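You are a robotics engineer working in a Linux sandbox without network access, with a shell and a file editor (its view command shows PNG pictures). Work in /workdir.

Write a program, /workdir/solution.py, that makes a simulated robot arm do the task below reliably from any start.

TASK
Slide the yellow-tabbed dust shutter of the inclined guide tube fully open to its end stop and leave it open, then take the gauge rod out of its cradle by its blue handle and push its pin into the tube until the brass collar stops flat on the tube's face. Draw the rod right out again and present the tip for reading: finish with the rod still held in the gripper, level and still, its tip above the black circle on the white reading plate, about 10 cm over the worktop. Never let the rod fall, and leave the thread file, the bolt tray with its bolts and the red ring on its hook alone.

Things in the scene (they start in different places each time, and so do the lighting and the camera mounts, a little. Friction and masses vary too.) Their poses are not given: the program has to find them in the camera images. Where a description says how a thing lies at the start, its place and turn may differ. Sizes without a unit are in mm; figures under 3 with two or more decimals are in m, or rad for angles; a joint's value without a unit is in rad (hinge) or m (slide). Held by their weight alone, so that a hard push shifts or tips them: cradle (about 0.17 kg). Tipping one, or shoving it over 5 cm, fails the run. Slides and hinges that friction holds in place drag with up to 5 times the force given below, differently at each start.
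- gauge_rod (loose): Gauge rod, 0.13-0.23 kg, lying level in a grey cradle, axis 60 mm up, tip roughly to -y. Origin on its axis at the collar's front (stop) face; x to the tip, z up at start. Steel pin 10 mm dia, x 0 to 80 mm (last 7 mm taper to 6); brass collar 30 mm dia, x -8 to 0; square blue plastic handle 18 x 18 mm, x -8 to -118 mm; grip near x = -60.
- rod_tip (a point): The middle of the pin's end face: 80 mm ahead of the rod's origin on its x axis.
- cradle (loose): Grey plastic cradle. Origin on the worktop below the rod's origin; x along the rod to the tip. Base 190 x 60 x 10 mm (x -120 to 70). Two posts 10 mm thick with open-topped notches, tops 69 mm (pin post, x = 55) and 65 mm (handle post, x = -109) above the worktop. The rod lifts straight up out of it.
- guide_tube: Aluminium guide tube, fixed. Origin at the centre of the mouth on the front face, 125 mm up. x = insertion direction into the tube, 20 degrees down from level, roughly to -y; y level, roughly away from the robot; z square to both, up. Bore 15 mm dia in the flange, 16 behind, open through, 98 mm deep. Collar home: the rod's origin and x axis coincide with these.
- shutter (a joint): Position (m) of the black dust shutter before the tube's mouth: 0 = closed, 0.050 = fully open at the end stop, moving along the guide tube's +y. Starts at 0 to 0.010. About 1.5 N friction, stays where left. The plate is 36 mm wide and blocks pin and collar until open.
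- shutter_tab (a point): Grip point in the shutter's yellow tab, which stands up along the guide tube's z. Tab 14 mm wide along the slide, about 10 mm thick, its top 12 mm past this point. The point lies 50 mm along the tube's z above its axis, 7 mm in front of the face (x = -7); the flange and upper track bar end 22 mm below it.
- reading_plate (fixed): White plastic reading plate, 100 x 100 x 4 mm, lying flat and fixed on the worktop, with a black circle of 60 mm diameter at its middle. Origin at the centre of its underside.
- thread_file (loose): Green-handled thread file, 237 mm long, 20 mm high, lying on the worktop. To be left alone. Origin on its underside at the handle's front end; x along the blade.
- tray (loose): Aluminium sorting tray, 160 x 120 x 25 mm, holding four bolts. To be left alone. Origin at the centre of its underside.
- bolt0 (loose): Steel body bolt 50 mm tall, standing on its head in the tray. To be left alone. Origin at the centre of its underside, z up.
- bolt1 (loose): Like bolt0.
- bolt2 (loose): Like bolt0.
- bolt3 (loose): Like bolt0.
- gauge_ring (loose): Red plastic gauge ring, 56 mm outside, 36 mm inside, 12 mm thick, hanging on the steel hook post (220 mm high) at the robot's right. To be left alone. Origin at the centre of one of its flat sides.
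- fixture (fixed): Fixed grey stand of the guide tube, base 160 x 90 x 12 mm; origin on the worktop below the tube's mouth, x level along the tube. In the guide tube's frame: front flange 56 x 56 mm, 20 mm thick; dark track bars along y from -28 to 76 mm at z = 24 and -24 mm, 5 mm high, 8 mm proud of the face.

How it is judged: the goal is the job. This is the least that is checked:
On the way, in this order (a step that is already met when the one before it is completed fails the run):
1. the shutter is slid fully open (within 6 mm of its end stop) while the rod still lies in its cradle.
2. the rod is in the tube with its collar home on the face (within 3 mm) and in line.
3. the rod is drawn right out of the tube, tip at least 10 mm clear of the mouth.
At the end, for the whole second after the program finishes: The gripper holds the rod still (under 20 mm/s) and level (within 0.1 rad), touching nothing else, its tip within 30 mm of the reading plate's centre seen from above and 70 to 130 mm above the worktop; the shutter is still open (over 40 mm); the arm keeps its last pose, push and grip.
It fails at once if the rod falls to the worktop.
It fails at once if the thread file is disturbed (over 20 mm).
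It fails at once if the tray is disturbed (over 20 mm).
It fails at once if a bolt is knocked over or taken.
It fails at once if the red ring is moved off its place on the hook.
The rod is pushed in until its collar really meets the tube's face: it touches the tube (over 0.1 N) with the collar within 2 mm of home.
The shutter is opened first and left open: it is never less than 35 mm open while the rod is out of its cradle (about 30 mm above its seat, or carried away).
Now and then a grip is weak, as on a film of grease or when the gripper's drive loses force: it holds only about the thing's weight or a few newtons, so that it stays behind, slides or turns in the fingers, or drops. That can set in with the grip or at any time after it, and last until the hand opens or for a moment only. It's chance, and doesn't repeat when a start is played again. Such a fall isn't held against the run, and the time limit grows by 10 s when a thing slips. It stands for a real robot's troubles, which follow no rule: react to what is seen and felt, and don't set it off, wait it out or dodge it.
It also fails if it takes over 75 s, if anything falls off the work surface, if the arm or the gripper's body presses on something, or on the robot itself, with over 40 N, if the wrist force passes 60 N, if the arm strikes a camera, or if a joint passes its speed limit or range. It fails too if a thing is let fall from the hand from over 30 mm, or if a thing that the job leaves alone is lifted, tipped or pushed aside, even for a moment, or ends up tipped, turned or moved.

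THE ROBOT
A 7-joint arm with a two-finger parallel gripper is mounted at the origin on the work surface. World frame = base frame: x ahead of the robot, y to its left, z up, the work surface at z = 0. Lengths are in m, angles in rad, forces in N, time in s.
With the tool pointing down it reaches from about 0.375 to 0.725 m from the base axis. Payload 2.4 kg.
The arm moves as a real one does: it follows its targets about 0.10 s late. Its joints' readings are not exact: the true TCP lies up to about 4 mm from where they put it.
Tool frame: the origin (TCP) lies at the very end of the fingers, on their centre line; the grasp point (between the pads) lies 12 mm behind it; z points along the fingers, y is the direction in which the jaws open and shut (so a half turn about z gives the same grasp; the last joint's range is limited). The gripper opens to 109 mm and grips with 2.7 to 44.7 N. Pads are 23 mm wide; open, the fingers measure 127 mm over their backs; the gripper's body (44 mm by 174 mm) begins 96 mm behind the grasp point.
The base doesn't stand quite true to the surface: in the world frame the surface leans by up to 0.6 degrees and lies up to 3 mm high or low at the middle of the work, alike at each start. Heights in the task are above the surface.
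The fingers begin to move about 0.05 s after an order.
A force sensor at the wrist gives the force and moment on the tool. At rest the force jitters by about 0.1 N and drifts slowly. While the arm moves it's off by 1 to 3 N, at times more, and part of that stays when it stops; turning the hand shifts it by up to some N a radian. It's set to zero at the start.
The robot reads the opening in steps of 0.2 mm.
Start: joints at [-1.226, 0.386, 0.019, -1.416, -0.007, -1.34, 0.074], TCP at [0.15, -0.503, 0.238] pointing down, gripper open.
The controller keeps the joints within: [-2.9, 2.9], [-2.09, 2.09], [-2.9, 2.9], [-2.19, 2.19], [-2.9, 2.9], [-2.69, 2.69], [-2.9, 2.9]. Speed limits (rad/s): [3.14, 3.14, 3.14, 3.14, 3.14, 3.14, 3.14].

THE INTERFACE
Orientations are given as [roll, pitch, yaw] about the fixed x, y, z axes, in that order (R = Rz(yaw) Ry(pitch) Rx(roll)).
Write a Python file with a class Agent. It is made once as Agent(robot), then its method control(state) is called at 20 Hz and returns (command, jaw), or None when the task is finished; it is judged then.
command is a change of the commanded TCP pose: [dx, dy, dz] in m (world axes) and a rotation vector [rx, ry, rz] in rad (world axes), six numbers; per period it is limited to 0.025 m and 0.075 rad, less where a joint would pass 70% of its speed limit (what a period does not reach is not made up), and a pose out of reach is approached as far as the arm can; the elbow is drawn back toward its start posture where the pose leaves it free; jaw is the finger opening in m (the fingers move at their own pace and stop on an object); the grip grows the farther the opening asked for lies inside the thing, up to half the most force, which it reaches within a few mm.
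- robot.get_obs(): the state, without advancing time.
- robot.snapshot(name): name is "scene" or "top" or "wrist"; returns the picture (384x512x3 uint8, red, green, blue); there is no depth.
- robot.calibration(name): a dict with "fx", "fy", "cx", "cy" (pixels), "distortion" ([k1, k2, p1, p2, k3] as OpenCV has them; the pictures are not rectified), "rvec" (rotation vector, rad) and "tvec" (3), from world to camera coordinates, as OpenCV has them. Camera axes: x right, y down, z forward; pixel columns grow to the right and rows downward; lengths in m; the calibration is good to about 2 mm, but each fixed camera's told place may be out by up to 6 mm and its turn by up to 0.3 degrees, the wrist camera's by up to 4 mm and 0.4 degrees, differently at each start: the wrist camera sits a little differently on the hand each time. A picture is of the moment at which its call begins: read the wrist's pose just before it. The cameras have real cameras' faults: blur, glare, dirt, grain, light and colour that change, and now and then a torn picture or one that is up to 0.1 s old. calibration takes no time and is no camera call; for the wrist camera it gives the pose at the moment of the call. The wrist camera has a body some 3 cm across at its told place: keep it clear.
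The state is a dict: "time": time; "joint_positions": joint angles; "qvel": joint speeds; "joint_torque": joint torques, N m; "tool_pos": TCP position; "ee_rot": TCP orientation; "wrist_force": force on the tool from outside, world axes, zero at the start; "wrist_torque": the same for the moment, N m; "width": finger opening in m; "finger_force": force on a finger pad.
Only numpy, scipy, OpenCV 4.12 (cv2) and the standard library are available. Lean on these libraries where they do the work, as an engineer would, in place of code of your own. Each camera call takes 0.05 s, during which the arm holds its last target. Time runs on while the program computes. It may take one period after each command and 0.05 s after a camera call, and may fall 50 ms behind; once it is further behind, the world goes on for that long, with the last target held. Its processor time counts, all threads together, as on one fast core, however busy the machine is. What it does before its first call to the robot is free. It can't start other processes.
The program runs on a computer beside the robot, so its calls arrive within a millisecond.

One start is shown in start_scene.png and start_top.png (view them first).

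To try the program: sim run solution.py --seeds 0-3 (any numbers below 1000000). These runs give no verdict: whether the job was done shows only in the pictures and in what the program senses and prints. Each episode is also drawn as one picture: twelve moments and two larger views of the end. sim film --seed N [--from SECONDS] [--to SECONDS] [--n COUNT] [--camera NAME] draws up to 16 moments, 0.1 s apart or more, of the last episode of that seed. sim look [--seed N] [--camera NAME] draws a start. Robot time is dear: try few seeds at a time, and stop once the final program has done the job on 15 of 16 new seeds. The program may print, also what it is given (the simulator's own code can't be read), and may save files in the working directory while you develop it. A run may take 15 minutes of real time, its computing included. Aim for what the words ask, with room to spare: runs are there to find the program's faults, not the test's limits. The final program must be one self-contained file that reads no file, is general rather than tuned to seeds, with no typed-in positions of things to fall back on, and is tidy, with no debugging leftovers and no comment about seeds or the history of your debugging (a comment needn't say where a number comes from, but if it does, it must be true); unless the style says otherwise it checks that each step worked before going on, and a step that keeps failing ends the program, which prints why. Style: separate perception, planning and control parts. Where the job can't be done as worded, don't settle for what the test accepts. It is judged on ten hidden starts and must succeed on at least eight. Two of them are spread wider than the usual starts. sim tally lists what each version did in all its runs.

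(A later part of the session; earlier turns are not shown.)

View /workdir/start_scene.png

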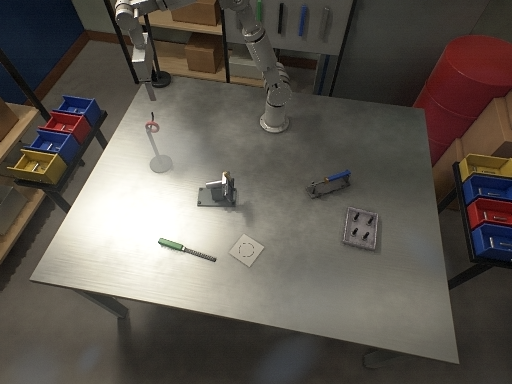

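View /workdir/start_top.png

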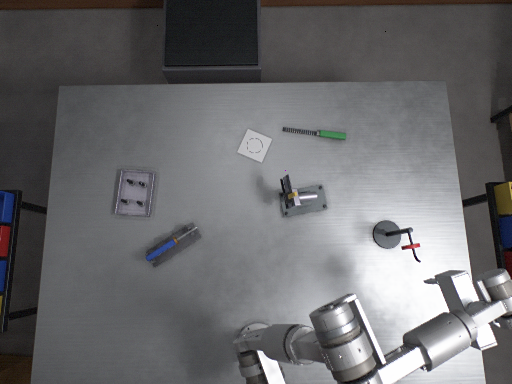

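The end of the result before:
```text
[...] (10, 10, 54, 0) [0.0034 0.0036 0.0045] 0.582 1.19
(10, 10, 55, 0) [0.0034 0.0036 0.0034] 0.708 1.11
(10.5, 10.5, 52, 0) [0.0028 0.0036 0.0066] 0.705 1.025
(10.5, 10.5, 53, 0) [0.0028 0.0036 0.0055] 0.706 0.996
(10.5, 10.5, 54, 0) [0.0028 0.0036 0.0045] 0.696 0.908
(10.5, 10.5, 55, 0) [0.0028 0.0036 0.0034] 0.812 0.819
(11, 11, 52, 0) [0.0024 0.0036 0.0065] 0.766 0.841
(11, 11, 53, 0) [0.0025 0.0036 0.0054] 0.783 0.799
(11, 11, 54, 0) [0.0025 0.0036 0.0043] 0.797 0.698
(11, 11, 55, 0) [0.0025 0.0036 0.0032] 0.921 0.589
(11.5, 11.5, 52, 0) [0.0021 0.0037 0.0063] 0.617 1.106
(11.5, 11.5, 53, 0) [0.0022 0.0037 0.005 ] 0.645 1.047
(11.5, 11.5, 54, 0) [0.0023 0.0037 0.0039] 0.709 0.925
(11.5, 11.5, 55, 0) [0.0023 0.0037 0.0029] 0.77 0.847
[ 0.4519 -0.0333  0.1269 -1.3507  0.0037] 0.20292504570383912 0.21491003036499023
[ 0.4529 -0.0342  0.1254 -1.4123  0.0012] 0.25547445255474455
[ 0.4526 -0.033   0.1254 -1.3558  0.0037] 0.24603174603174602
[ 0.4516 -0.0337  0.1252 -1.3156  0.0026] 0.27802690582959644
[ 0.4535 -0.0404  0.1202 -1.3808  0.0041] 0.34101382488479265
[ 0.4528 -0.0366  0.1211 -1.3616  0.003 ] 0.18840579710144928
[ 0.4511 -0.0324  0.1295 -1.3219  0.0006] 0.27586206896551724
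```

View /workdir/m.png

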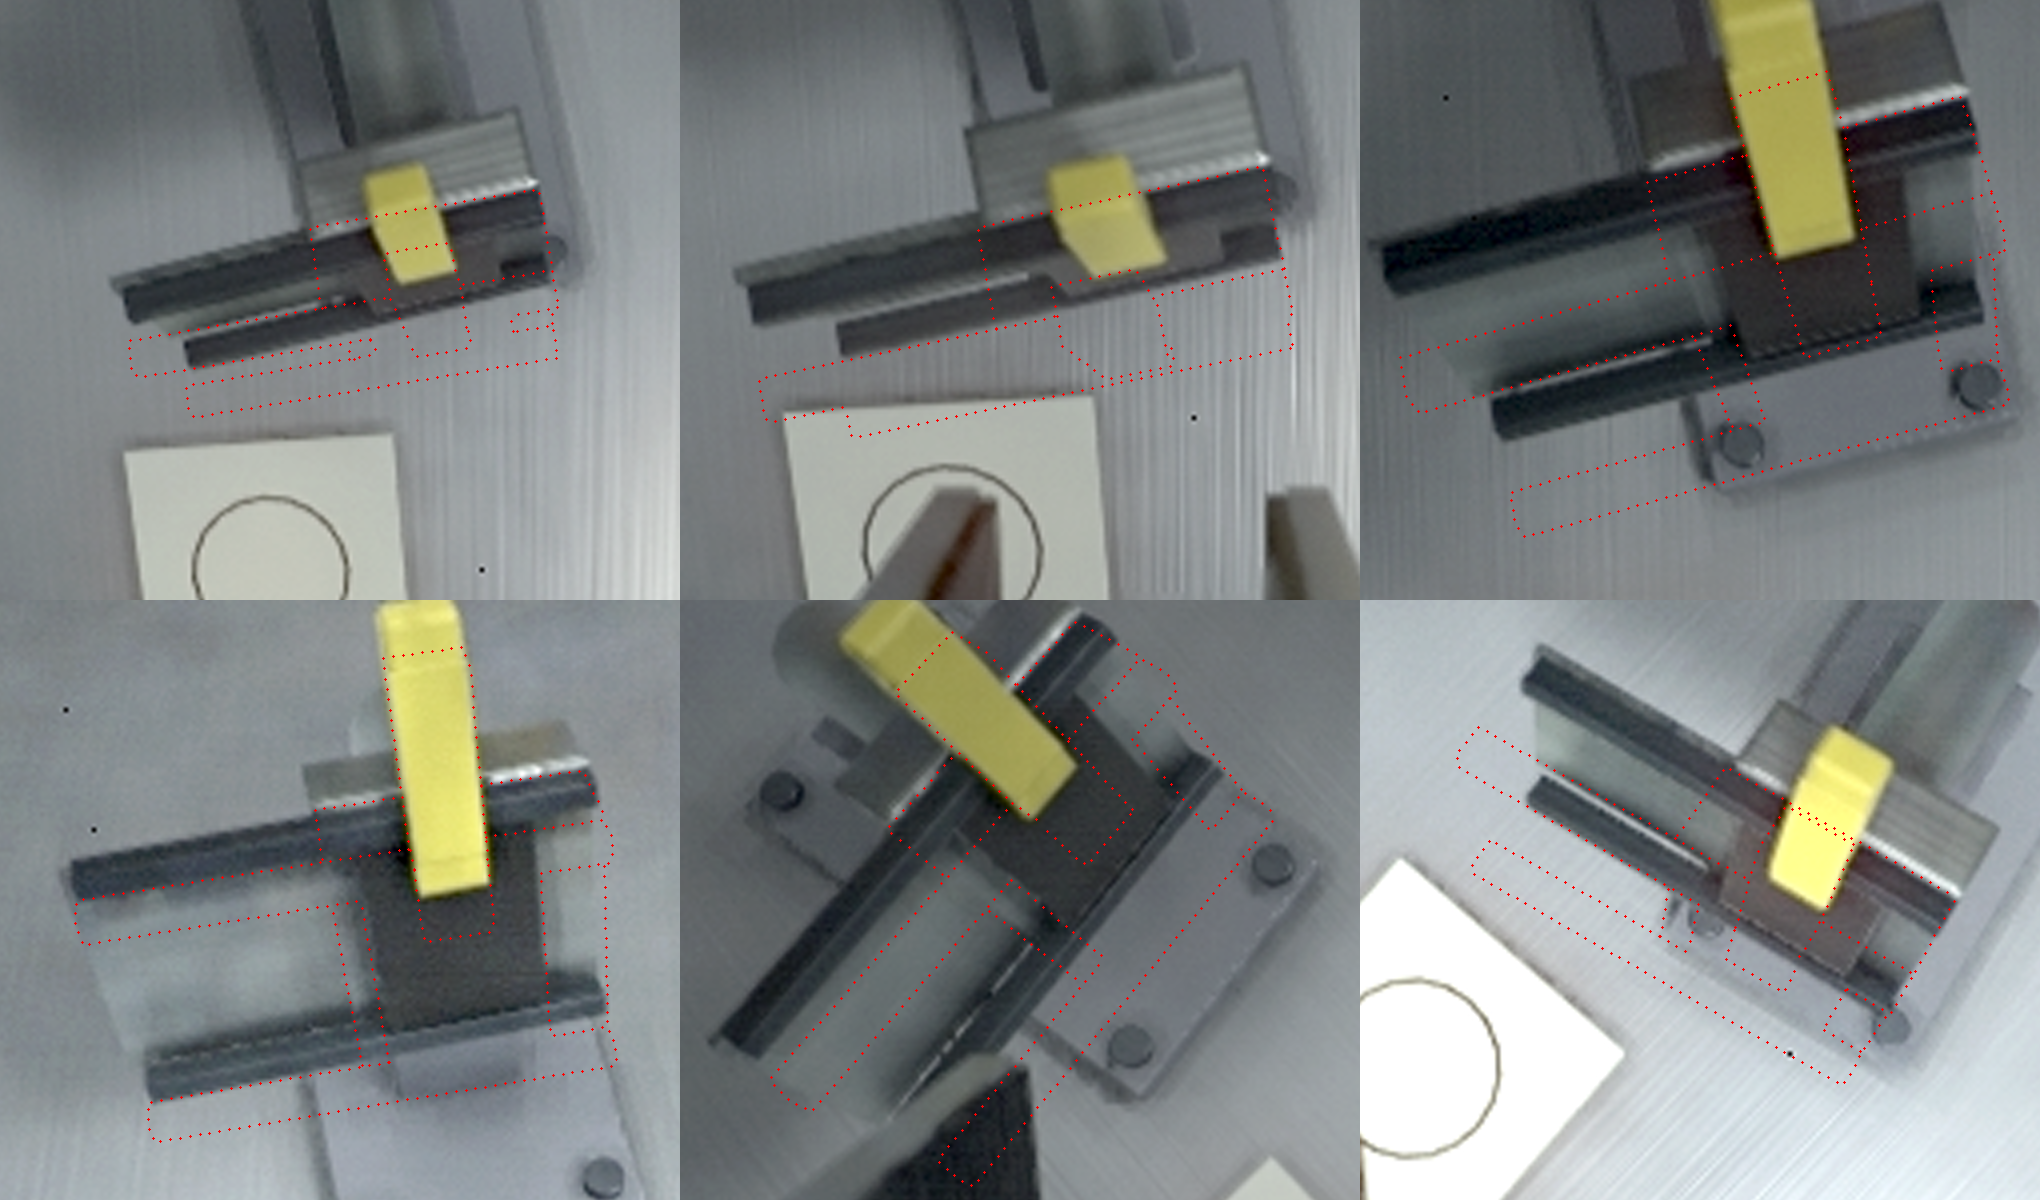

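```bash
cd /workdir; sed -i 's/for a in(10,10.5,11,11.5) for b in (a,) for L in (52,53,54,55)/for a in(10.8,11,11.2) for b in (a,) for L in (55,56,57,58,59)/; s/^M=x/G=(11,11,57,0); M=fit(vs,sc,1,x,[.003]*3)[0]/; s/-.0441+.01/-.0441-.008/' t2.py; python3 t2.py
```

View /workdir/m.png

```text
[0.0027 0.0036 0.0015] 0.6722972972972973
(10.8, 10.8, 55, 0) [0.0026 0.0036 0.0033] 0.883 0.617
(10.8, 10.8, 56, 0) [0.0026 0.0036 0.0024] 0.912 0.48
(10.8, 10.8, 57, 0) [0.0025 0.0036 0.0016] 0.916 0.434
(10.8, 10.8, 58, 0) [0.0025 0.0036 0.0008] 0.91 0.469
(10.8, 10.8, 59, 0) [ 0.0025  0.0036 -0.0002] 0.856 0.588
(11, 11, 55, 0) [0.0025 0.0036 0.0032] 0.921 0.589
(11, 11, 56, 0) [0.0025 0.0036 0.0023] 0.913 0.455
(11, 11, 57, 0) [0.0024 0.0036 0.0016] 0.935 0.43
(11, 11, 58, 0) [0.0024 0.0036 0.0007] 0.932 0.482
(11, 11, 59, 0) [ 0.0024  0.0036 -0.0002] 0.869 0.595
(11.2, 11.2, 55, 0) [0.0024 0.0036 0.0031] 0.888 0.64
(11.2, 11.2, 56, 0) [0.0024 0.0036 0.0022] 0.901 0.521
(11.2, 11.2, 57, 0) [0.0023 0.0036 0.0015] 0.907 0.508
(11.2, 11.2, 58, 0) [0.0023 0.0036 0.0007] 0.893 0.566
(11.2, 11.2, 59, 0) [ 0.0023  0.0036 -0.0002] 0.852 0.687
[ 0.4556 -0.052   0.1215 -1.3408  0.0031] 0.8071748878923767 0.2308816909790039
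[ 0.4556 -0.0519  0.1206 -1.3423  0.0029] 0.823943661971831
[ 0.4561 -0.0514  0.1184 -1.3407  0.0022] 0.7771084337349398
[ 0.4559 -0.0519  0.1222 -1.3432  0.003 ] 0.8703703703703703
[ 0.456  -0.0525  0.1208 -1.3423  0.0028] 0.8019323671497585
[ 0.4551 -0.0524  0.1206 -1.3427  0.003 ] 0.7714285714285715
[ 0.4553 -0.0521  0.1219 -1.3406  0.0034] 0.823170731707317
```

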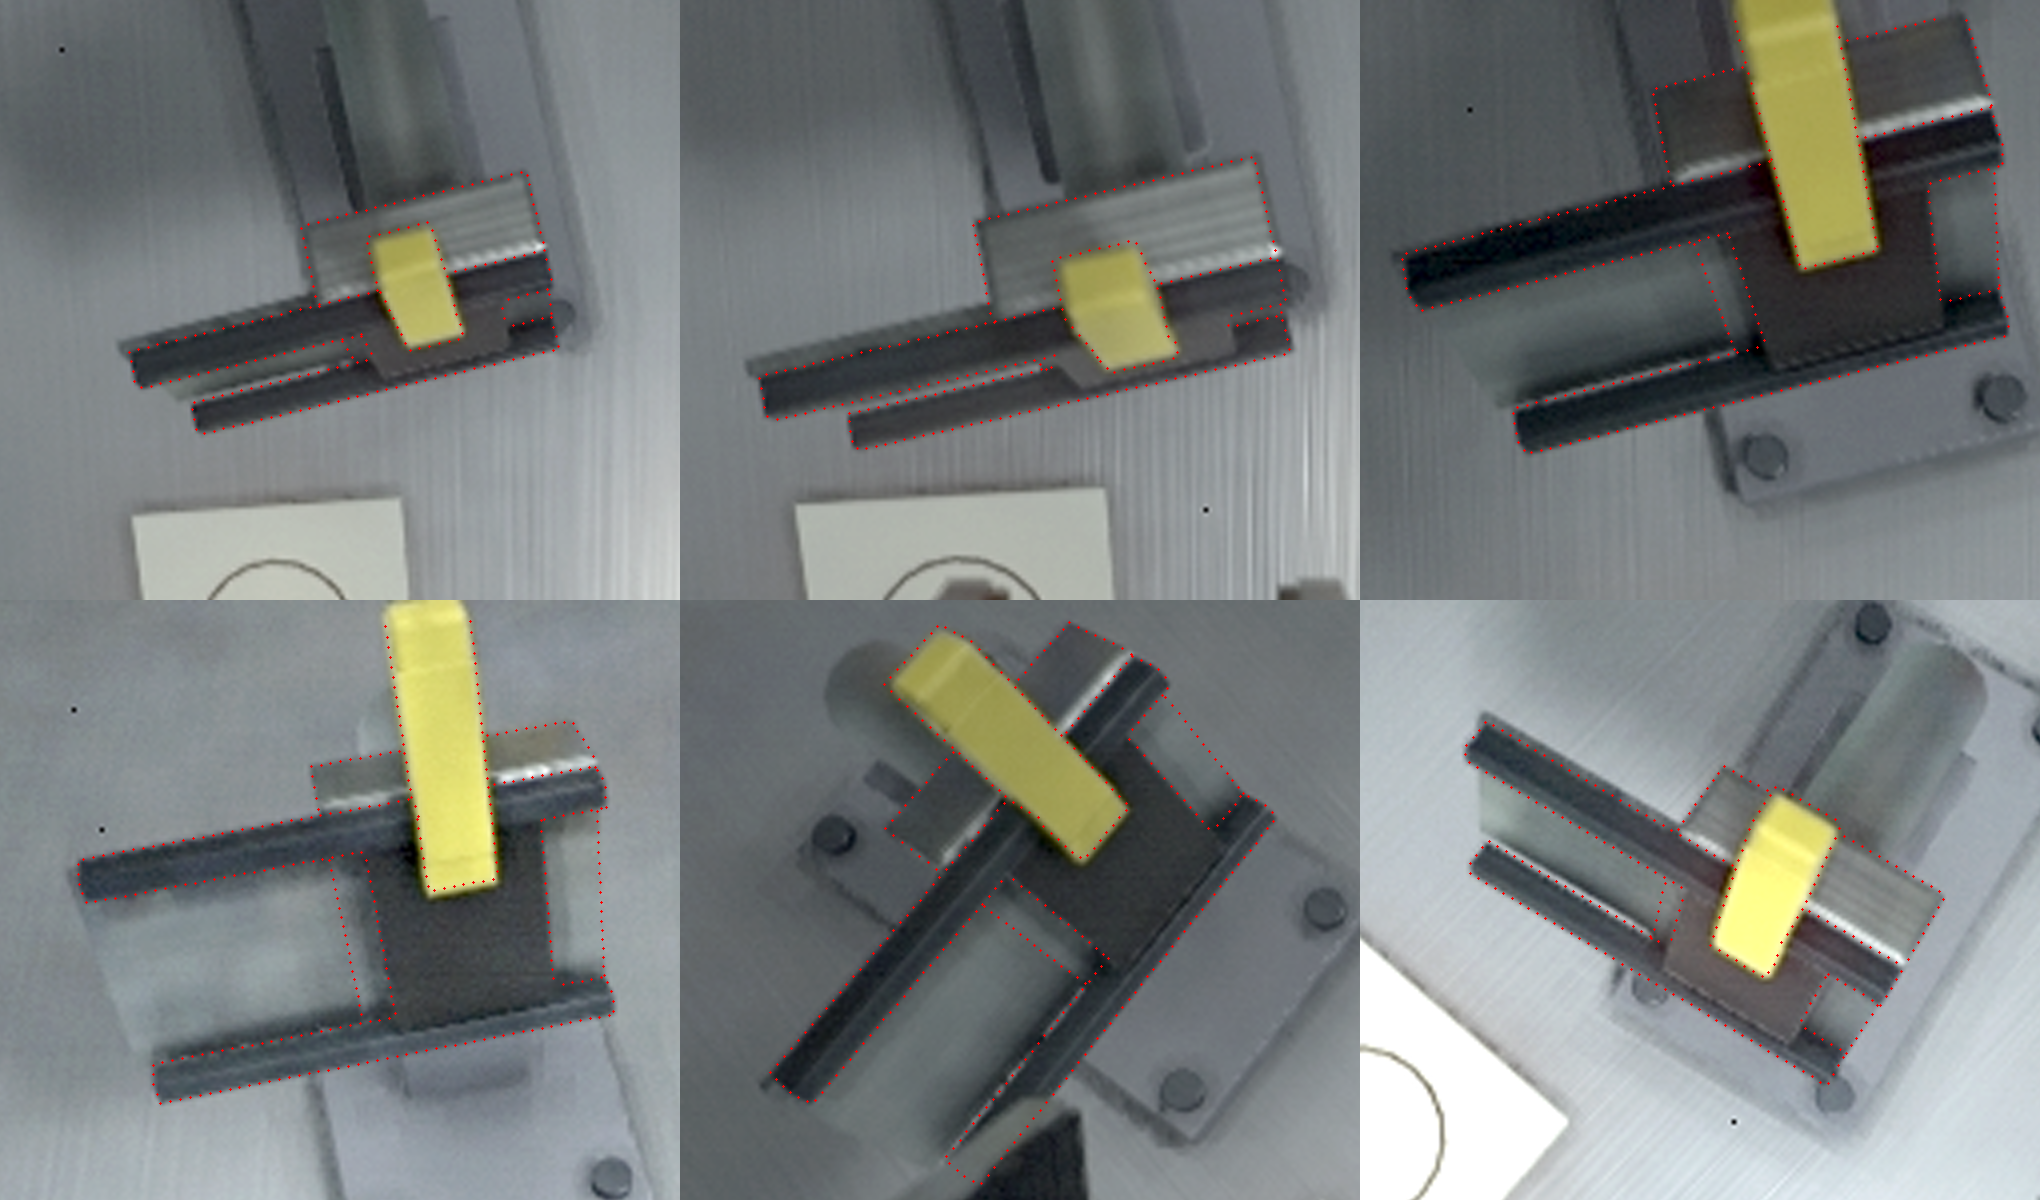

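```bash
cd /workdir; cat > t3.py <<'E'
exec(open('t2.py').read().split("G=(10.5")[0].replace("exec(open('t1.py').read().split(\"",""),{}) if 0 else None
exec(open('t1.py').read().split("G=(10.5")[0])
def cost(vs,sc,n,x,body=None):
    t=0;m=0
    for v in vs:
        P,N,U,B,C,O=outline(v,sc(x,v),n,2)
        off,st=find_edges(v,U,N,C,3); e=np.where(st>2,off,3); t+=np.log1p((e/.6)**2).sum(); m+=len(e)
    return t/m
G=(11,11,57,0); M=fit(vs,sc,1,[0,0,0],[.003]*3)[0]
def cam(v): return inv(shift(*(v.tool[:3,:3]@M))@v.camera)
FIX=[box((-8,0),(-28,76),(21.5,26.5),'dark'),box((-8,0),(-28,76),(-26.5,-21.5),'dark'),box((0,20),(-28,28),(-28,28),'edge'),box((0,4),(28,76),(-26.5,26.5)),turned([(20,13),(98,13)])]
g=np.array([-12,-2,62,13,-5,-2,-8,7.])
def mk(g): return [box((g[0],g[1]),(-g[7],g[7]),(28,g[2]),'yellow'),box((g[0],g[6]),(-g[7],g[7]),(g[3],28),'yellow'),box((g[4],g[5]),(-18,18),(-21,21),'dark')]
def fs(x,v):
    T=cam(v)@pose(x[:3],0,np.radians(20),x[3]); return [(FIX,T),(SH,T@shift(y=x[4]))]
vs=[V[f'f{i}'] for i in range(6)]
SH=mk(g); x=np.array([ 0.4556,-0.052,0.1215,-1.3408,0.0031])
for it in range(3):
    xs=[fit([v],fs,2,x,[.01,.01,.005,.1,.005],(3,2))[0] for v in vs]
    for k in range(len(g)):
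        cs=[]
        for d in (-1,-.5,0,.5,1):
            h=g.copy();h[k]+=d;SH=mk(h); cs.append(np.mean([cost([v],fs,2,xx) for v,xx in zip(vs,xs)]))
        g[k]+=(np.argmin(cs)-2)*.5
    SH=mk(g);print(g,min(cs))
print(np.array(xs))
ROD=[box((-118,-8),(-9,9),(-9,9),'blue'),turned([(-8,15),(0,15)],'brass'),turned([(0,5),(73,5),(80,3)],'edge')]
def rs(x,v): return [(ROD,cam(v)@pose(x[:3],0,0,x[3]))]
vs=[V[f'r{i}'] for i in range(3)]
x=np.array([.3382+.022,.3653-.06,.058,-1.2])
x,q,_,_=fit(vs,rs,1,x,[.01,.01,.005,.1],(14,10,8,5,3,2)); print(x,q)
ims=[]
for v in vs:
    xx,q,_,_=fit([v],rs,1,x,[.01,.01,.005,.1],(5,3,2)); print(xx,q)
    ims.append(draw(v,rs(xx,v),1,(150,260),4))
cv2.imwrite('m.png',np.hstack(ims))
E
python3 t3.py
```

View /workdir/m.png

```text
[-11.5  -3.   61.5  12.5  -5.   -2.   -7.5   7. ] 0.6541420280859357
[-11.5  -3.   61.5  12.   -5.   -2.   -7.    7. ] 0.6519756819767385
[-11.   -3.   61.5  11.5  -5.   -2.   -6.    7. ] 0.6410586595872628
[[ 0.4555 -0.0519  0.121  -1.3421  0.003 ]
 [ 0.4555 -0.0518  0.1204 -1.3396  0.0029]
 [ 0.4559 -0.0519  0.1222 -1.3429  0.003 ]
 [ 0.456  -0.0525  0.1208 -1.3421  0.0028]
 [ 0.4551 -0.0523  0.1209 -1.3416  0.0029]
 [ 0.4553 -0.0521  0.1218 -1.3407  0.0036]]
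[ 0.3665  0.3039  0.0516 -1.1803] 0.35406698564593303
[ 0.3683  0.3015  0.0493 -1.1915] 0.37606837606837606
[ 0.3668  0.3037  0.0461 -1.1692] 0.5546875
[ 0.3687  0.3026  0.0467 -1.1925] 0.31875
```

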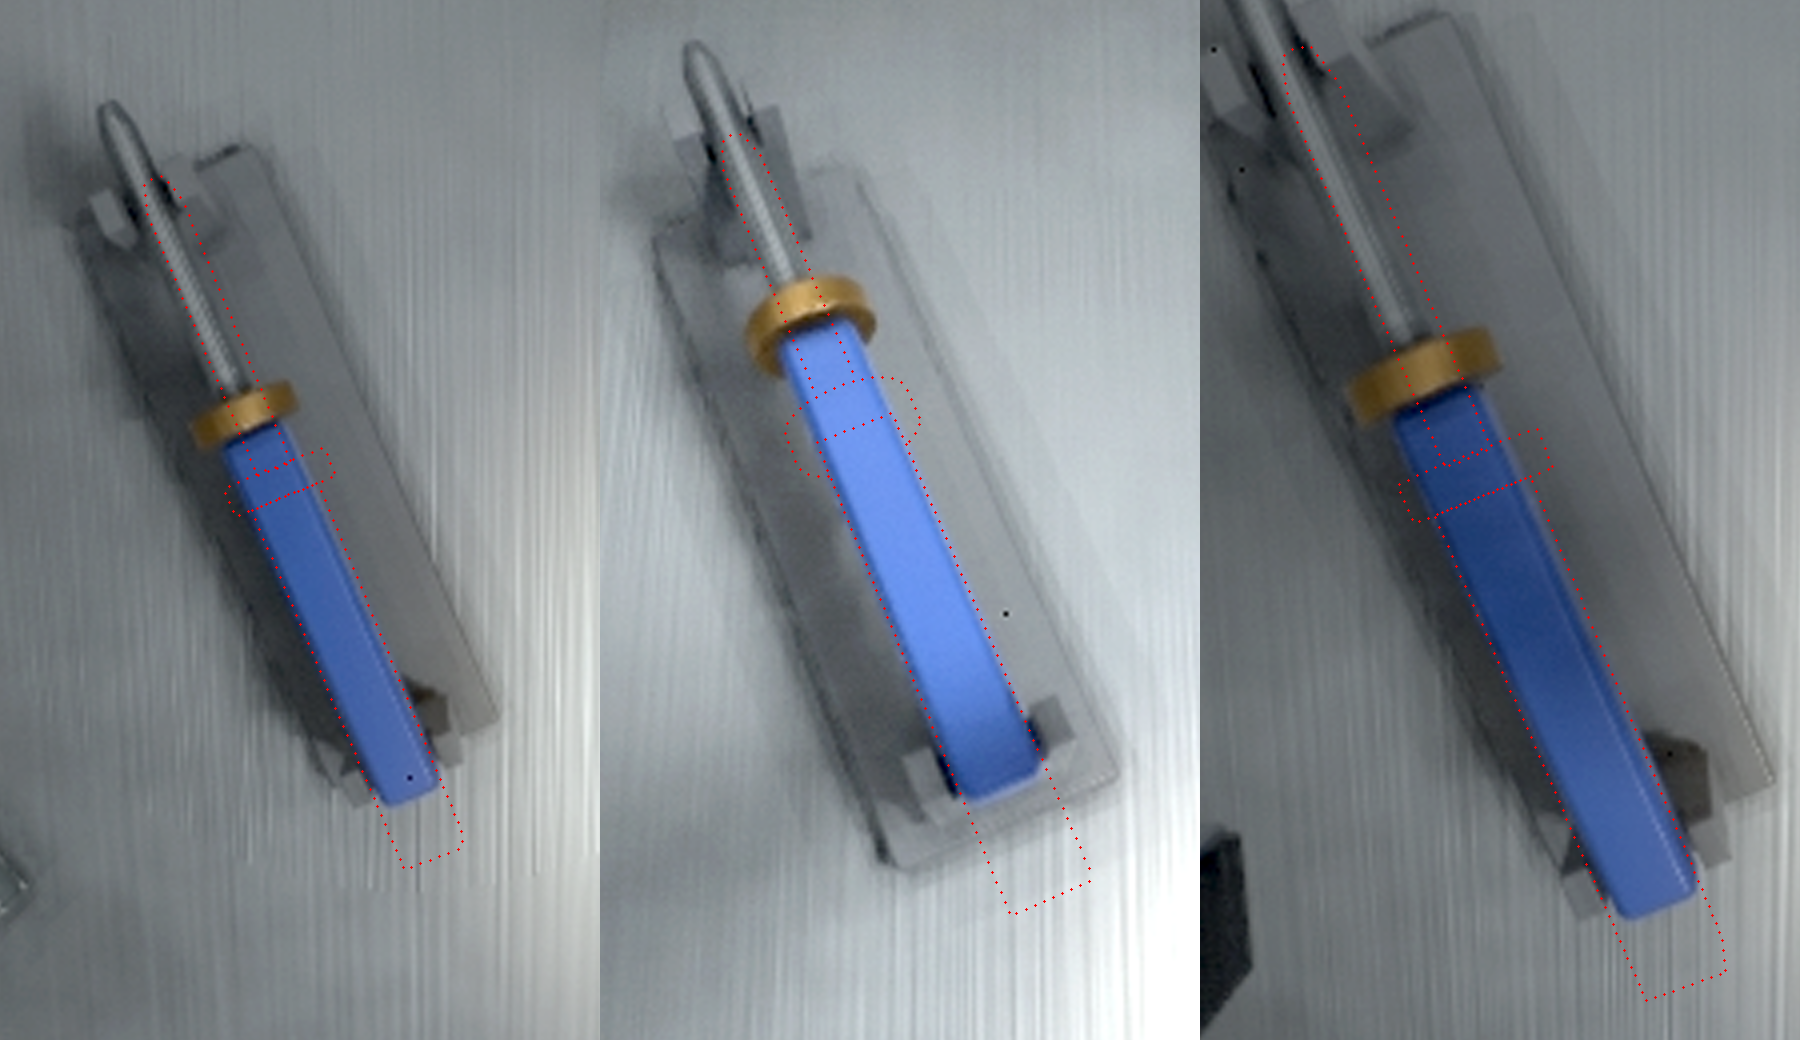

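```bash
cd /workdir; cat > part1.py <<'E'
"""Open the guide tube's shutter, gauge the tube with the rod and present the rod's tip.

Parts: geometry and models; perception (pictures to poses); control (smooth and guarded
arm motion); planning (hand poses and the order of the job, with its checks and retries).
Poses are 4x4 matrices. Whatever takes robot time is a generator of (command, jaw).
"""
import itertools

import cv2
import numpy as np
from numpy.linalg import inv, norm
from scipy.optimize import least_squares
from scipy.spatial import ConvexHull
from scipy.spatial.transform import Rotation

# ======================================================================================
# Geometry and models
# ======================================================================================

MM = 1e-3
TUBE_SLOPE = np.radians(20)
TUBE_HEIGHT = 0.125
TAB_HEIGHT = 0.170
TAB_WIDTH = 0.014
SHUTTER_TRAVEL = 0.050
CRADLE_HEIGHT = 0.060
LYING_HEIGHT = 0.012  # of the rod's axis when it lies on the worktop
PIN_LENGTH = 0.080
HANDLE_WIDTH = 0.018
HANDLE_MIDDLE = -0.063
PLATE_TOP = 0.004
CIRCLE_RADIUS = 0.030
PAD_DEPTH = 0.012  # from the grasp point to the TCP
ROUGH_HEADING = -np.pi / 2  # the tube and the rod point roughly to -y


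def shift(x=0.0, y=0.0, z=0.0):
    T = np.eye(4)
    T[:3, 3] = x, y, z
    return T


def pose(position=(0, 0, 0), roll=0.0, pitch=0.0, yaw=0.0):
    T = shift(*position)
    T[:3, :3] = Rotation.from_euler("xyz", [roll, pitch, yaw]).as_matrix()
    return T


def coordinates(T):
    """The inverse of pose(), as [x, y, z, roll, pitch, yaw]."""
    return np.r_[T[:3, 3], Rotation.from_matrix(T[:3, :3]).as_euler("xyz")]


def transform(T, points):
    return np.asarray(points) @ T[:3, :3].T + T[:3, 3]


def difference(start, end):
    """Translation and rotation vector, in world axes, from one pose to another."""
    turn = Rotation.from_matrix(end[:3, :3] @ start[:3, :3].T)
    return np.r_[end[:3, 3] - start[:3, 3], turn.as_rotvec()]


def displaced(T, step):
    moved = shift(*(T[:3, 3] + step[:3]))
    moved[:3, :3] = Rotation.from_rotvec(step[3:]).as_matrix() @ T[:3, :3]
    return moved


def heading(T):
    return np.arctan2(T[1, 0], T[0, 0])


class Part:
    """A convex solid. Its cue names what sets it off in a picture; None only hides others."""

    def __init__(self, vertices_mm, cue):
        self.vertices = np.array(vertices_mm, float) * MM
        self.planes = np.unique(ConvexHull(self.vertices).equations.round(7), axis=0)
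        self.cue = cue

    def first_hit(self, eye, rays):
        """How far along each ray the solid begins (inf for a miss)."""
        height = self.planes[:, :3] @ eye + self.planes[:, 3]
        slope = rays @ self.planes[:, :3].T + 1e-12
        crossing = -height / slope
        enter = np.where(slope < 0, crossing, 0).max(1)
        leave = np.where(slope > 0, crossing, np.inf).min(1)
        return np.where(enter < leave, enter, np.inf)


def box(xs, ys, zs, cue=None):
    return Part(list(itertools.product(xs, ys, zs)), cue)


def turned(profile, cue=None):
    """A solid of revolution about x from (x, radius) pairs."""
    angles = np.linspace(0, 2 * np.pi, 24, endpoint=False)
    return Part([(x, r * np.cos(a), r * np.sin(a)) for x, r in profile for a in angles], cue)


TUBE = [
    box((-8, 0), (-28, 76), (21.5, 26.5), "dark"),
    box((-8, 0), (-28, 76), (-26.5, -21.5), "dark"),
    box((0, 20), (-28, 28), (-28, 28), "grey"),
    box((0, 4), (28, 76), (-26.5, 26.5), "grey"),
    turned([(-0.1, 7.5), (0, 7.5)], "dark"),
]
SHUTTER = [
    box((-11.5, -3), (-7, 7), (27, 61.5), "yellow"),
    box((-11.5, -8), (-7, 7), (12.5, 27), "yellow"),
    box((-5, -2), (-18, 18), (-21.5, 21.5), "dark"),
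]
ROD = [
    box((-118, -8), (-9, 9), (-9, 9), "blue"),
    turned([(-8, 15), (0, 15)], "brass"),
    turned([(0, 5), (73, 5), (80, 3)], "grey"),
]
# Pad and finger lie on the +y side of their gripping face.
PAD = [box((-11, 11), (0, 3), (-57, 0), "dark")]
FINGER = [box((-13, 13), (0, 9), (-110, 0))]
PALM = [box((-22, 22), (-87, 87), (-150, -108))]


# ======================================================================================
# Perception
# ======================================================================================


class View:
    """An undistorted picture with its camera's pose and the hand's state at that moment."""

    def __init__(self, image, calibration, state):
        c = calibration
        self.K = np.array([[c["fx"], 0, c["cx"]], [0, c["fy"], c["cy"]], [0, 0, 1]])
        self.told = shift(*c["tvec"])
        self.told[:3, :3] = Rotation.from_rotvec(c["rvec"]).as_matrix()
        self.from_world = self.told
        self.tool = pose(state["tool_pos"], *state["ee_rot"])
        self.width = state["width"]
        self.size = np.array(image.shape[1::-1])
        self.rgb = cv2.undistort(image.astype(np.float32), self.K, np.array(c["distortion"], float))
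        r, g, b = cv2.split(cv2.GaussianBlur(self.rgb, (0, 0), 0.6))
        grey = (r + g + b) / 3
        self.cues = {"grey": grey, "dark": -grey, "brass": r - b,
                     "yellow": np.minimum(r, g) - b, "blue": b - (r + g) / 2}

    def remount(self, offset):
        """Move the camera from its told place by an offset in tool axes."""
        self.from_world = self.told @ shift(*(-self.tool[:3, :3] @ offset))

    def project(self, points):
        scaled = points @ self.K.T
        return scaled[..., :2] / scaled[..., 2:]

    def rays(self, pixels):
        return np.c_[pixels, np.ones(len(pixels))] @ inv(self.K).T

    def slide_level(self, point, pixels):
        """Where a world point gets to, at the same height, if its image moves by pixels."""
        camera = inv(self.from_world)
        ray = camera[:3, :3] @ self.rays([self.project(transform(self.from_world, point)) + pixels])[0]
        return camera[:3, 3] + ray * (point[2] - camera[2, 3]) / ray[2]

    def jaws(self, parts):
        side = shift(y=self.width / 2)
        return [(parts, self.tool @ side), (parts, self.tool @ pose(yaw=np.pi) @ side)]

    def gripper(self):
        return self.jaws(FINGER) + [(PALM, self.tool)]


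class Overhead:
    """Finds things roughly, in pictures redrawn as maps of a level plane over the workspace."""

    CELL = 0.0025
    CORNER = np.array([0.10, -0.60])
    CELLS = (310, 500)

    def __init__(self, views):
        self.views = views

    def maps(self, cue, height):
        plane = np.array([[self.CELL, 0, self.CORNER[0]], [0, self.CELL, self.CORNER[1]],
                          [0, 0, height], [0, 0, 1]])
        return [cv2.warpPerspective(view.cues[cue], view.K @ view.from_world[:3] @ plane, self.CELLS,
                                    flags=cv2.INTER_LINEAR | cv2.WARP_INVERSE_MAP,
                                    borderMode=cv2.BORDER_REPLICATE) for view in self.views]

    def blur(self, image, size):
        return cv2.GaussianBlur(image, (0, 0), size / self.CELL)

    def patches(self, cue, height, size):
        """Per view, how much small patches stand out from their surroundings in a colour."""
        return [np.maximum(self.blur(m, size) - cv2.blur(m, (31, 31)), 0) for m in self.maps(cue, height)]

    def place(self, cell):
        return self.CORNER + self.CELL * np.array(cell)

    def distance_to(self, point):
        columns, rows = np.meshgrid(*map(np.arange, self.CELLS))
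        column, row = (point[:2] - self.CORNER) / self.CELL
        return self.CELL * np.hypot(columns - column, rows - row)

    def rod(self, height):
        """The pose of a level rod from its blue handle and brass collar, or None."""
        blue = np.mean(self.patches("blue", height, 0.005), axis=0)
        _, peak, _, (column, row) = cv2.minMaxLoc(blue)
        if peak < 4:
            return None
        labels = cv2.connectedComponents((blue > 0.4 * peak).astype(np.uint8))[1]
        cells = np.argwhere(labels == labels[row, column])[:, ::-1].astype(np.float32)
        middle, axes = cv2.PCACompute(cells, None)
        middle = self.place(middle[0])
        brass = np.mean(self.patches("brass", height, 0.005), axis=0)
        axis = max(axes[0], -axes[0],
                   key=lambda a: brass[self.distance_to(middle - HANDLE_MIDDLE * a) < 0.025].max(initial=0))
        return pose([*(middle - HANDLE_MIDDLE * axis), height], yaw=np.arctan2(axis[1], axis[0]))

    def tab(self, rod):
        """The place of the yellow tab, which is not to be mistaken for the rod's collar, or None."""
        yellow = np.mean(np.sqrt(self.patches("yellow", TAB_HEIGHT, 0.008)), axis=0) ** 2
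        yellow[self.distance_to(rod[:3, 3]) < 0.11] = 0
        _, peak, _, cell = cv2.minMaxLoc(yellow)
        return np.r_[self.place(cell), TAB_HEIGHT] if peak > 2 else None

    def circle(self, near=None):
        """The centre of the thin dark circle on a plain ground, or None."""
        radius = self.CELL * np.hypot(*np.mgrid[-19:20, -19:20])
        line = np.abs(radius - CIRCLE_RADIUS) < 0.003
        ground = (np.abs(radius - CIRCLE_RADIUS) > 0.007) & (radius < 0.045)
        kernel = (line / line.sum() - 1.5 * ground / ground.sum()).astype(np.float32)
        scores = []
        for grey in self.maps("grey", PLATE_TOP):
            closed = cv2.morphologyEx(grey, cv2.MORPH_CLOSE, np.ones((5, 5), np.uint8))
            darkness = np.minimum(1 - (grey + 10) / (closed + 10), 0.12) / 0.12
            match = np.maximum(cv2.filter2D(darkness, -1, kernel), 0)
            scores.append(self.blur(cv2.dilate(match, np.ones((5, 5), np.uint8)), 0.003))
        score = np.mean(scores, axis=0)
        if near is not None:
            score[self.distance_to(near) > 0.03] = 0
        _, peak, _, cell = cv2.minMaxLoc(score)
        return self.place(cell) if peak > 0.12 else None


class Outline:
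    """Points along the visible outlines of a scene's bodies, with outward normals in the picture.

    Bodies and obstacles are (parts, world pose) pairs; obstacles only hide things.
    """

    def __init__(self, view, bodies, obstacles, spacing=4.0):
        solids = [(i, part, view.from_world @ T)
                  for i, (parts, T) in enumerate(bodies + obstacles) for part in parts]
        samples = [(np.empty((0, 3)), np.empty((0, 2)), np.empty((0, 2)), np.empty(0, int))]
        for k, (i, part, T) in enumerate(solids):
            corners = transform(T, part.vertices)
            if i >= len(bodies) or corners[:, 2].min() < 0.02:
                continue
            corners = view.project(corners)
            start = cv2.convexHull(corners.astype(np.float32), returnPoints=False)[:, 0]
            end = np.roll(start, -1)
            sides = corners[end] - corners[start]
            lengths = norm(sides, axis=1) + 1e-9
            ends = np.cumsum(lengths)
            along = np.arange(spacing / 2, ends[-1], spacing)
            j = np.searchsorted(ends, along)
            left = ((ends[j] - along) / lengths[j])[:, None]
            points = part.vertices[start[j]] * left + part.vertices[end[j]] * (1 - left)
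            normals = sides[j, ::-1] * [1, -1] / lengths[j, None]
            samples.append((points, normals, view.project(transform(T, points)), np.full(len(j), k)))
        points, normals, pixels, solid = map(np.concatenate, zip(*samples))

        rays = view.rays(np.r_[pixels - normals, pixels + 2 * normals])
        hits = np.array([part.first_hit(inv(T)[:3, 3], rays @ T[:3, :3]) for _, part, T in solids])
        inside, outside = np.where(np.isfinite(hits.min(0)), hits.argmin(0), -1).reshape(2, -1)
        cues = np.array([part.cue or "" for _, part, _ in solids] + [""])
        keep = (inside == solid) & (cues[outside] != cues[solid])
        keep &= ((pixels > 4) & (pixels < view.size - 5)).all(1)

        self.view = view
        self.points, self.normals, self.pixels = points[keep], normals[keep], pixels[keep]
        self.cues = cues[solid[keep]]
        self.body = np.array([i for i, _, _ in solids])[solid[keep]]

    def sample(self, images, offsets):
        """Each point's own cue at pixel offsets (points x offsets x 2) from it."""
        grid = (self.pixels[:, None] + offsets).astype(np.float32)
        values = np.zeros(grid.shape[:2], np.float32)
        for cue in set(self.cues):
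            mine = self.cues == cue
            values[mine] = cv2.remap(images[cue], grid[mine], None, cv2.INTER_LINEAR,
                                     borderMode=cv2.BORDER_REPLICATE)
        return values

    def contrast(self, inner, outer):
        """Cues fall off outward, but plain grey may be lighter or darker than its ground."""
        return np.where((self.cues == "grey")[:, None], np.abs(inner - outer), inner - outer)

    def score_shifts(self, images, shifts):
        """How well the outline matches the picture when moved by each pixel shift."""
        across = 2.5 * self.normals[:, None]
        contrast = self.contrast(self.sample(images, shifts - across), self.sample(images, shifts + across))
        weights = np.where(self.cues == "grey", 0.3, np.where(self.cues == "dark", 1.0, 2.0))
        return weights @ (contrast / (np.abs(contrast) + 15)) / (weights.sum() + 40)

    def snap(self, reach):
        """Find for each point the nearby edge along its normal, and a weight for it."""
        steps = np.arange(-reach - 1, reach + 1.1, 0.5)
        across = steps[:, None] * self.normals[:, None]
        tangents = self.normals[:, None, ::-1] * [-1, 1]
        profile = np.mean([self.sample(self.view.cues, across + t * tangents) for t in (-1.3, 0, 1.3)], axis=0)
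        fall = self.contrast(profile[:, :-2], profile[:, 2:])
        before, here, after = fall[:, :-2], fall[:, 1:-1], fall[:, 2:]
        steps = steps[2:-2]
        merit = np.where((here >= before) & (here > after), here, 0) * np.exp(-0.5 * (steps / reach) ** 2)
        best = np.arange(len(merit)), merit.argmax(1)
        curvature = np.minimum(before[best] - 2 * here[best] + after[best], -1e-6)
        offset = steps[best[1]] + np.clip(0.25 * (before[best] - after[best]) / curvature, -0.5, 0.5)
        self.edges = self.pixels + offset[:, None] * self.normals
        strength = np.where(merit[best] > 1.5, merit[best], 0)
        self.weights = strength / (strength + 4) * np.where(self.cues == "grey", 0.7, 1.0)
        return self

    def errors(self, bodies):
        """Pixel distances to the edges found, with the bodies at the poses given."""
        T = (self.view.from_world @ np.array([T for _, T in bodies]))[self.body]
        seen = np.einsum("nij,nj->ni", T[:, :3, :3], self.points) + T[:, :3, 3]
        return ((self.view.project(seen) - self.edges) * self.normals).sum(1)


def search(view, scene, guesses, radius):
    """The guess, and the pixel shift within radius, that match a picture best.

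    scene(parameters, view) gives the bodies and the obstacles.
    """
    images = {cue: cv2.GaussianBlur(image, (0, 0), 1.5) for cue, image in view.cues.items()}
    steps = np.arange(-radius, radius + 1, 3.0)
    shifts = np.array(list(itertools.product(steps, steps)))
    scores = np.array([Outline(view, *scene(guess, view), spacing=7).score_shifts(images, shifts)
                       for guess in guesses])
    i, j = np.unravel_index(scores.argmax(), scores.shape)
    return np.array(guesses[i]), shifts[j]


def fit(views, scene, prior, spread, reaches=(6, 3, 2)):
    """Fit a scene's parameters to edges. Also gives the share of its outline that was found.

    The share is that of the last view, and leaves out the faint outlines of plain grey parts.
    """
    prior, spread = np.array(prior, float), np.array(spread)
    x = prior
    for reach in reaches:
        outlines = [Outline(view, *scene(x, view)).snap(reach) for view in views]
        weights = np.concatenate([outline.weights for outline in outlines])
        scale = reach / 4

        def residuals(z):
            e = np.concatenate([o.errors(scene(prior + z * spread, o.view)[0]) for o in outlines])
            return np.r_[weights * scale * np.sign(e) * np.sqrt(np.log1p((e / scale) ** 2)), z]

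        x = prior + spread * least_squares(residuals, (x - prior) / spread, max_nfev=4).x
    last = outlines[-1]
    found = (np.abs(last.errors(scene(x, last.view)[0])) < 1.2) & (last.weights > 0)
    distinct = last.cues != "grey"
    return x, found[distinct].sum() / max(distinct.sum(), 30)


class Perception:
    """Takes the pictures and keeps what is known about the wrist camera and the fixture."""

    GOOD = 0.55  # share of an outline that must be found for a fit to count

    def __init__(self, robot):
        self.robot = robot
        self.mount = np.zeros(3)
        self.pad_views = []
        self.fixture = None  # the mouth's x, y, z, the tube's heading, the shutter's position

    @property
    def tube(self):
        return pose(self.fixture[:3], pitch=TUBE_SLOPE, yaw=self.fixture[3])

    @property
    def shutter(self):
        return self.fixture[4]

    def fixture_bodies(self, x):
        tube = pose(x[:3], pitch=TUBE_SLOPE, yaw=x[3])
        return [(TUBE, tube), (SHUTTER, tube @ shift(y=x[4]))]

    def look(self, camera="wrist", frames=1):
        """A view; the median of several frames has less grain and no tear."""
        state, calibration = self.robot.get_obs(), self.robot.calibration(camera)
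        images = [self.robot.snapshot(camera) for _ in range(frames)]
        view = View(np.median(images, axis=0) if frames > 1 else images[0], calibration, state)
        if camera == "wrist":
            view.remount(self.mount)
        return view

    def overhead(self):
        return Overhead([self.look("top", 3), self.look("scene", 3)])

    def calibrate_mount(self, view):
        """Find the wrist camera's true place on the hand from the finger pads in its views."""
        def scene(offset, v):
            v.remount(offset)
            return v.jaws(PAD), [(PALM, v.tool)]

        self.pad_views.append(view)
        self.mount, share = fit(self.pad_views, scene, np.zeros(3), [0.003] * 3, (10, 6, 3, 2))
        for v in self.pad_views:
            v.remount(self.mount)
        return share > 0.4

    def find_fixture(self, view, tab):
        """Search a view for the fixture, given the rough place of the closed shutter's tab."""
        def scene(x, v):
            return self.fixture_bodies(x), v.gripper()

        guesses = []
        for yaw in ROUGH_HEADING + np.radians(np.arange(-52, 53, 4)):
            mouth = transform(pose(tab, pitch=TUBE_SLOPE, yaw=yaw), [0.007, -0.005, -0.045])
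            guesses.append([*mouth[:2], TUBE_HEIGHT, yaw, 0.005])
        x, pixels = search(view, scene, guesses, 42)
        x[:3] = view.slide_level(x[:3], pixels)
        x, share = fit([view], scene, x, [0.01, 0.01, 0.004, 0.1, 0.005], (8, 5, 3, 2))
        if share > self.GOOD:
            self.fixture = x
        return share > self.GOOD

    def refit_fixture(self, views, shutter=None, rod=None):
        """Improve the fixture's pose. With a guess of the shutter's position, that is searched for."""
        def scene(x, v):
            return self.fixture_bodies(x), v.gripper() + ([] if rod is None else [(ROD, rod)])

        x = self.fixture
        if shutter is not None:
            guesses = [[*x[:4], s] for s in np.arange(0, SHUTTER_TRAVEL + MM, 0.0025)]
            x = search(views[-1], scene, guesses, 6)[0]
        x, share = fit(views, scene, x, [0.001, 0.001, 0.001, 0.004, 0.003])
        if share > self.GOOD:
            self.fixture = x
        return share > self.GOOD

    def fit_rod(self, views, rough, tilt, reaches=(8, 5, 3, 2)):
        """The pose of a resting rod near a rough one, or None; tilt is the spread of its roll and pitch."""
        def scene(x, v):
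            return [(ROD, rough @ pose(x[:3], *x[3:]))], v.gripper() + self.fixture_bodies(self.fixture)

        x, share = fit(views, scene, np.zeros(6), [0.01, 0.01, 0.004, 3 * tilt, tilt, 0.1], reaches)
        return rough @ pose(x[:3], *x[3:]) if share > self.GOOD else None

    def find_rod(self, view, rough, tilt):
        """Search a view for a resting rod whose pose is only known within some centimetres."""
        def scene(x, v):
            return [(ROD, rough @ pose(yaw=x))], v.gripper()

        yaw, pixels = search(view, scene, np.radians(np.arange(-15, 16, 3)), 45)
        rod = rough @ pose(yaw=yaw)
        rod[:3, 3] = view.slide_level(rod[:3, 3], pixels)
        return self.fit_rod([view], rod, tilt)

    def track_rod(self, view, held):
        """The rod's pose in the tool frame, given where it was last seen there, or None.

        Between flat pads it can only slide in their plane and turn about their normal.
        """
        pivot = shift(*transform(inv(held), [0, 0, -PAD_DEPTH]))

        def moved(x):
            return held @ pivot @ pose(x[:3], pitch=x[3], yaw=x[4]) @ inv(pivot)

        def scene(x, v):
            return [(ROD, v.tool @ moved(x))], v.gripper() + self.fixture_bodies(self.fixture)

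        x, share = fit([view], scene, np.zeros(5), [0.002, 0.0005, 0.0005, 0.01, 0.005])
        if share < 0.7:
            guesses = [[slide, 0, 0, pitch, 0] for slide in np.arange(-0.04, 0.061, 0.008)
                       for pitch in np.radians(np.arange(-16, 73, 8))]
            other, other_share = fit([view], scene, search(view, scene, guesses, 0)[0],
                                     [0.01, 0.001, 0.004, 0.1, 0.01], (10, 6, 3, 2))
            if other_share > share:
                x, share = other, other_share
        return moved(x) if share > self.GOOD else None
E
cat > t4.py <<'E'
from part1 import *
import pickle,glob,time
np.set_printoptions(precision=4,suppress=True,linewidth=160)
o=pickle.load(open(sorted(glob.glob('d/p2_*'))[-1],'rb'))
def T(f,*a):
    t=time.process_time(); r=f(*a); print(f.__name__,round(time.process_time()-t,3)); return r
cv2.setNumThreads(1)
V={x[0]:View(x[4],x[3],x[2]) for x in o}
T(View,o[0][4],o[0][3],o[0][2])
oh=Overhead([V['t'],V['s']]); rod=T(oh.rod,.06); print(coordinates(rod)); tab=T(oh.tab,rod);print(tab); c=T(oh.circle);print(c)
P=Perception(None); print(T(P.calibrate_mount,V['w']),P.mount,T(P.calibrate_mount,V['f3']),P.mount)
for v in V.values(): v.remount(P.mount)
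for k in('f0','f3','f5'): print(T(P.find_fixture,V[k],tab),P.fixture, Overhead([V[k]]).circle(c))
print(T(P.refit_fixture,[V['f3'],V['f1']],0),P.fixture)
for k in('r0','r1','r2'): print(coordinates(T(P.find_rod,V[k],rod,.003)))
E
OMP_NUM_THREADS=1 python3 t4.py
```

```text
View 0.01
rod 0.013
[ 0.3703  0.2946  0.06    0.      0.     -1.1682]
tab 0.006
[ 0.4575 -0.05    0.17  ]
circle 0.02
[0.5225 0.075 ]
calibrate_mount 0.015
calibrate_mount 0.019
True [0.0024 0.0037 0.0016] True [0.0024 0.0037 0.0016]
find_fixture 0.165
True [ 0.4553 -0.0519  0.1221 -1.3405  0.003 ] [0.5225 0.0675]
find_fixture 0.228
True [ 0.4559 -0.0523  0.121  -1.3419  0.0028] [0.5225 0.0675]
find_fixture 0.193
True [ 0.4552 -0.0521  0.1217 -1.339   0.0036] [0.5225 0.0675]
refit_fixture 0.069
True [ 0.4555 -0.052   0.1215 -1.3394  0.0032]
find_rod 0.07
[ 0.3759  0.2837  0.0545  0.0033 -0.0003 -1.1812]
find_rod 0.075
[ 0.3765  0.2822  0.0524  0.0004 -0.0003 -1.1677]
find_rod 0.086
Traceback (most recent call last):
  File "/workdir/t4.py", line 15, in <module>
    for k in('r0','r1','r2'): print(coordinates(T(P.find_rod,V[k],rod,.003)))
                                    ~~~~~~~~~~~^^^^^^^^^^^^^^^^^^^^^^^^^^^^^
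  File "/workdir/part1.py", line 51, in coordinates
    return np.r_[T[:3, 3], Rotation.from_matrix(T[:3, :3]).as_euler("xyz")]
                 ~^^^^^^^
TypeError: 'NoneType' object is not subscriptable
```

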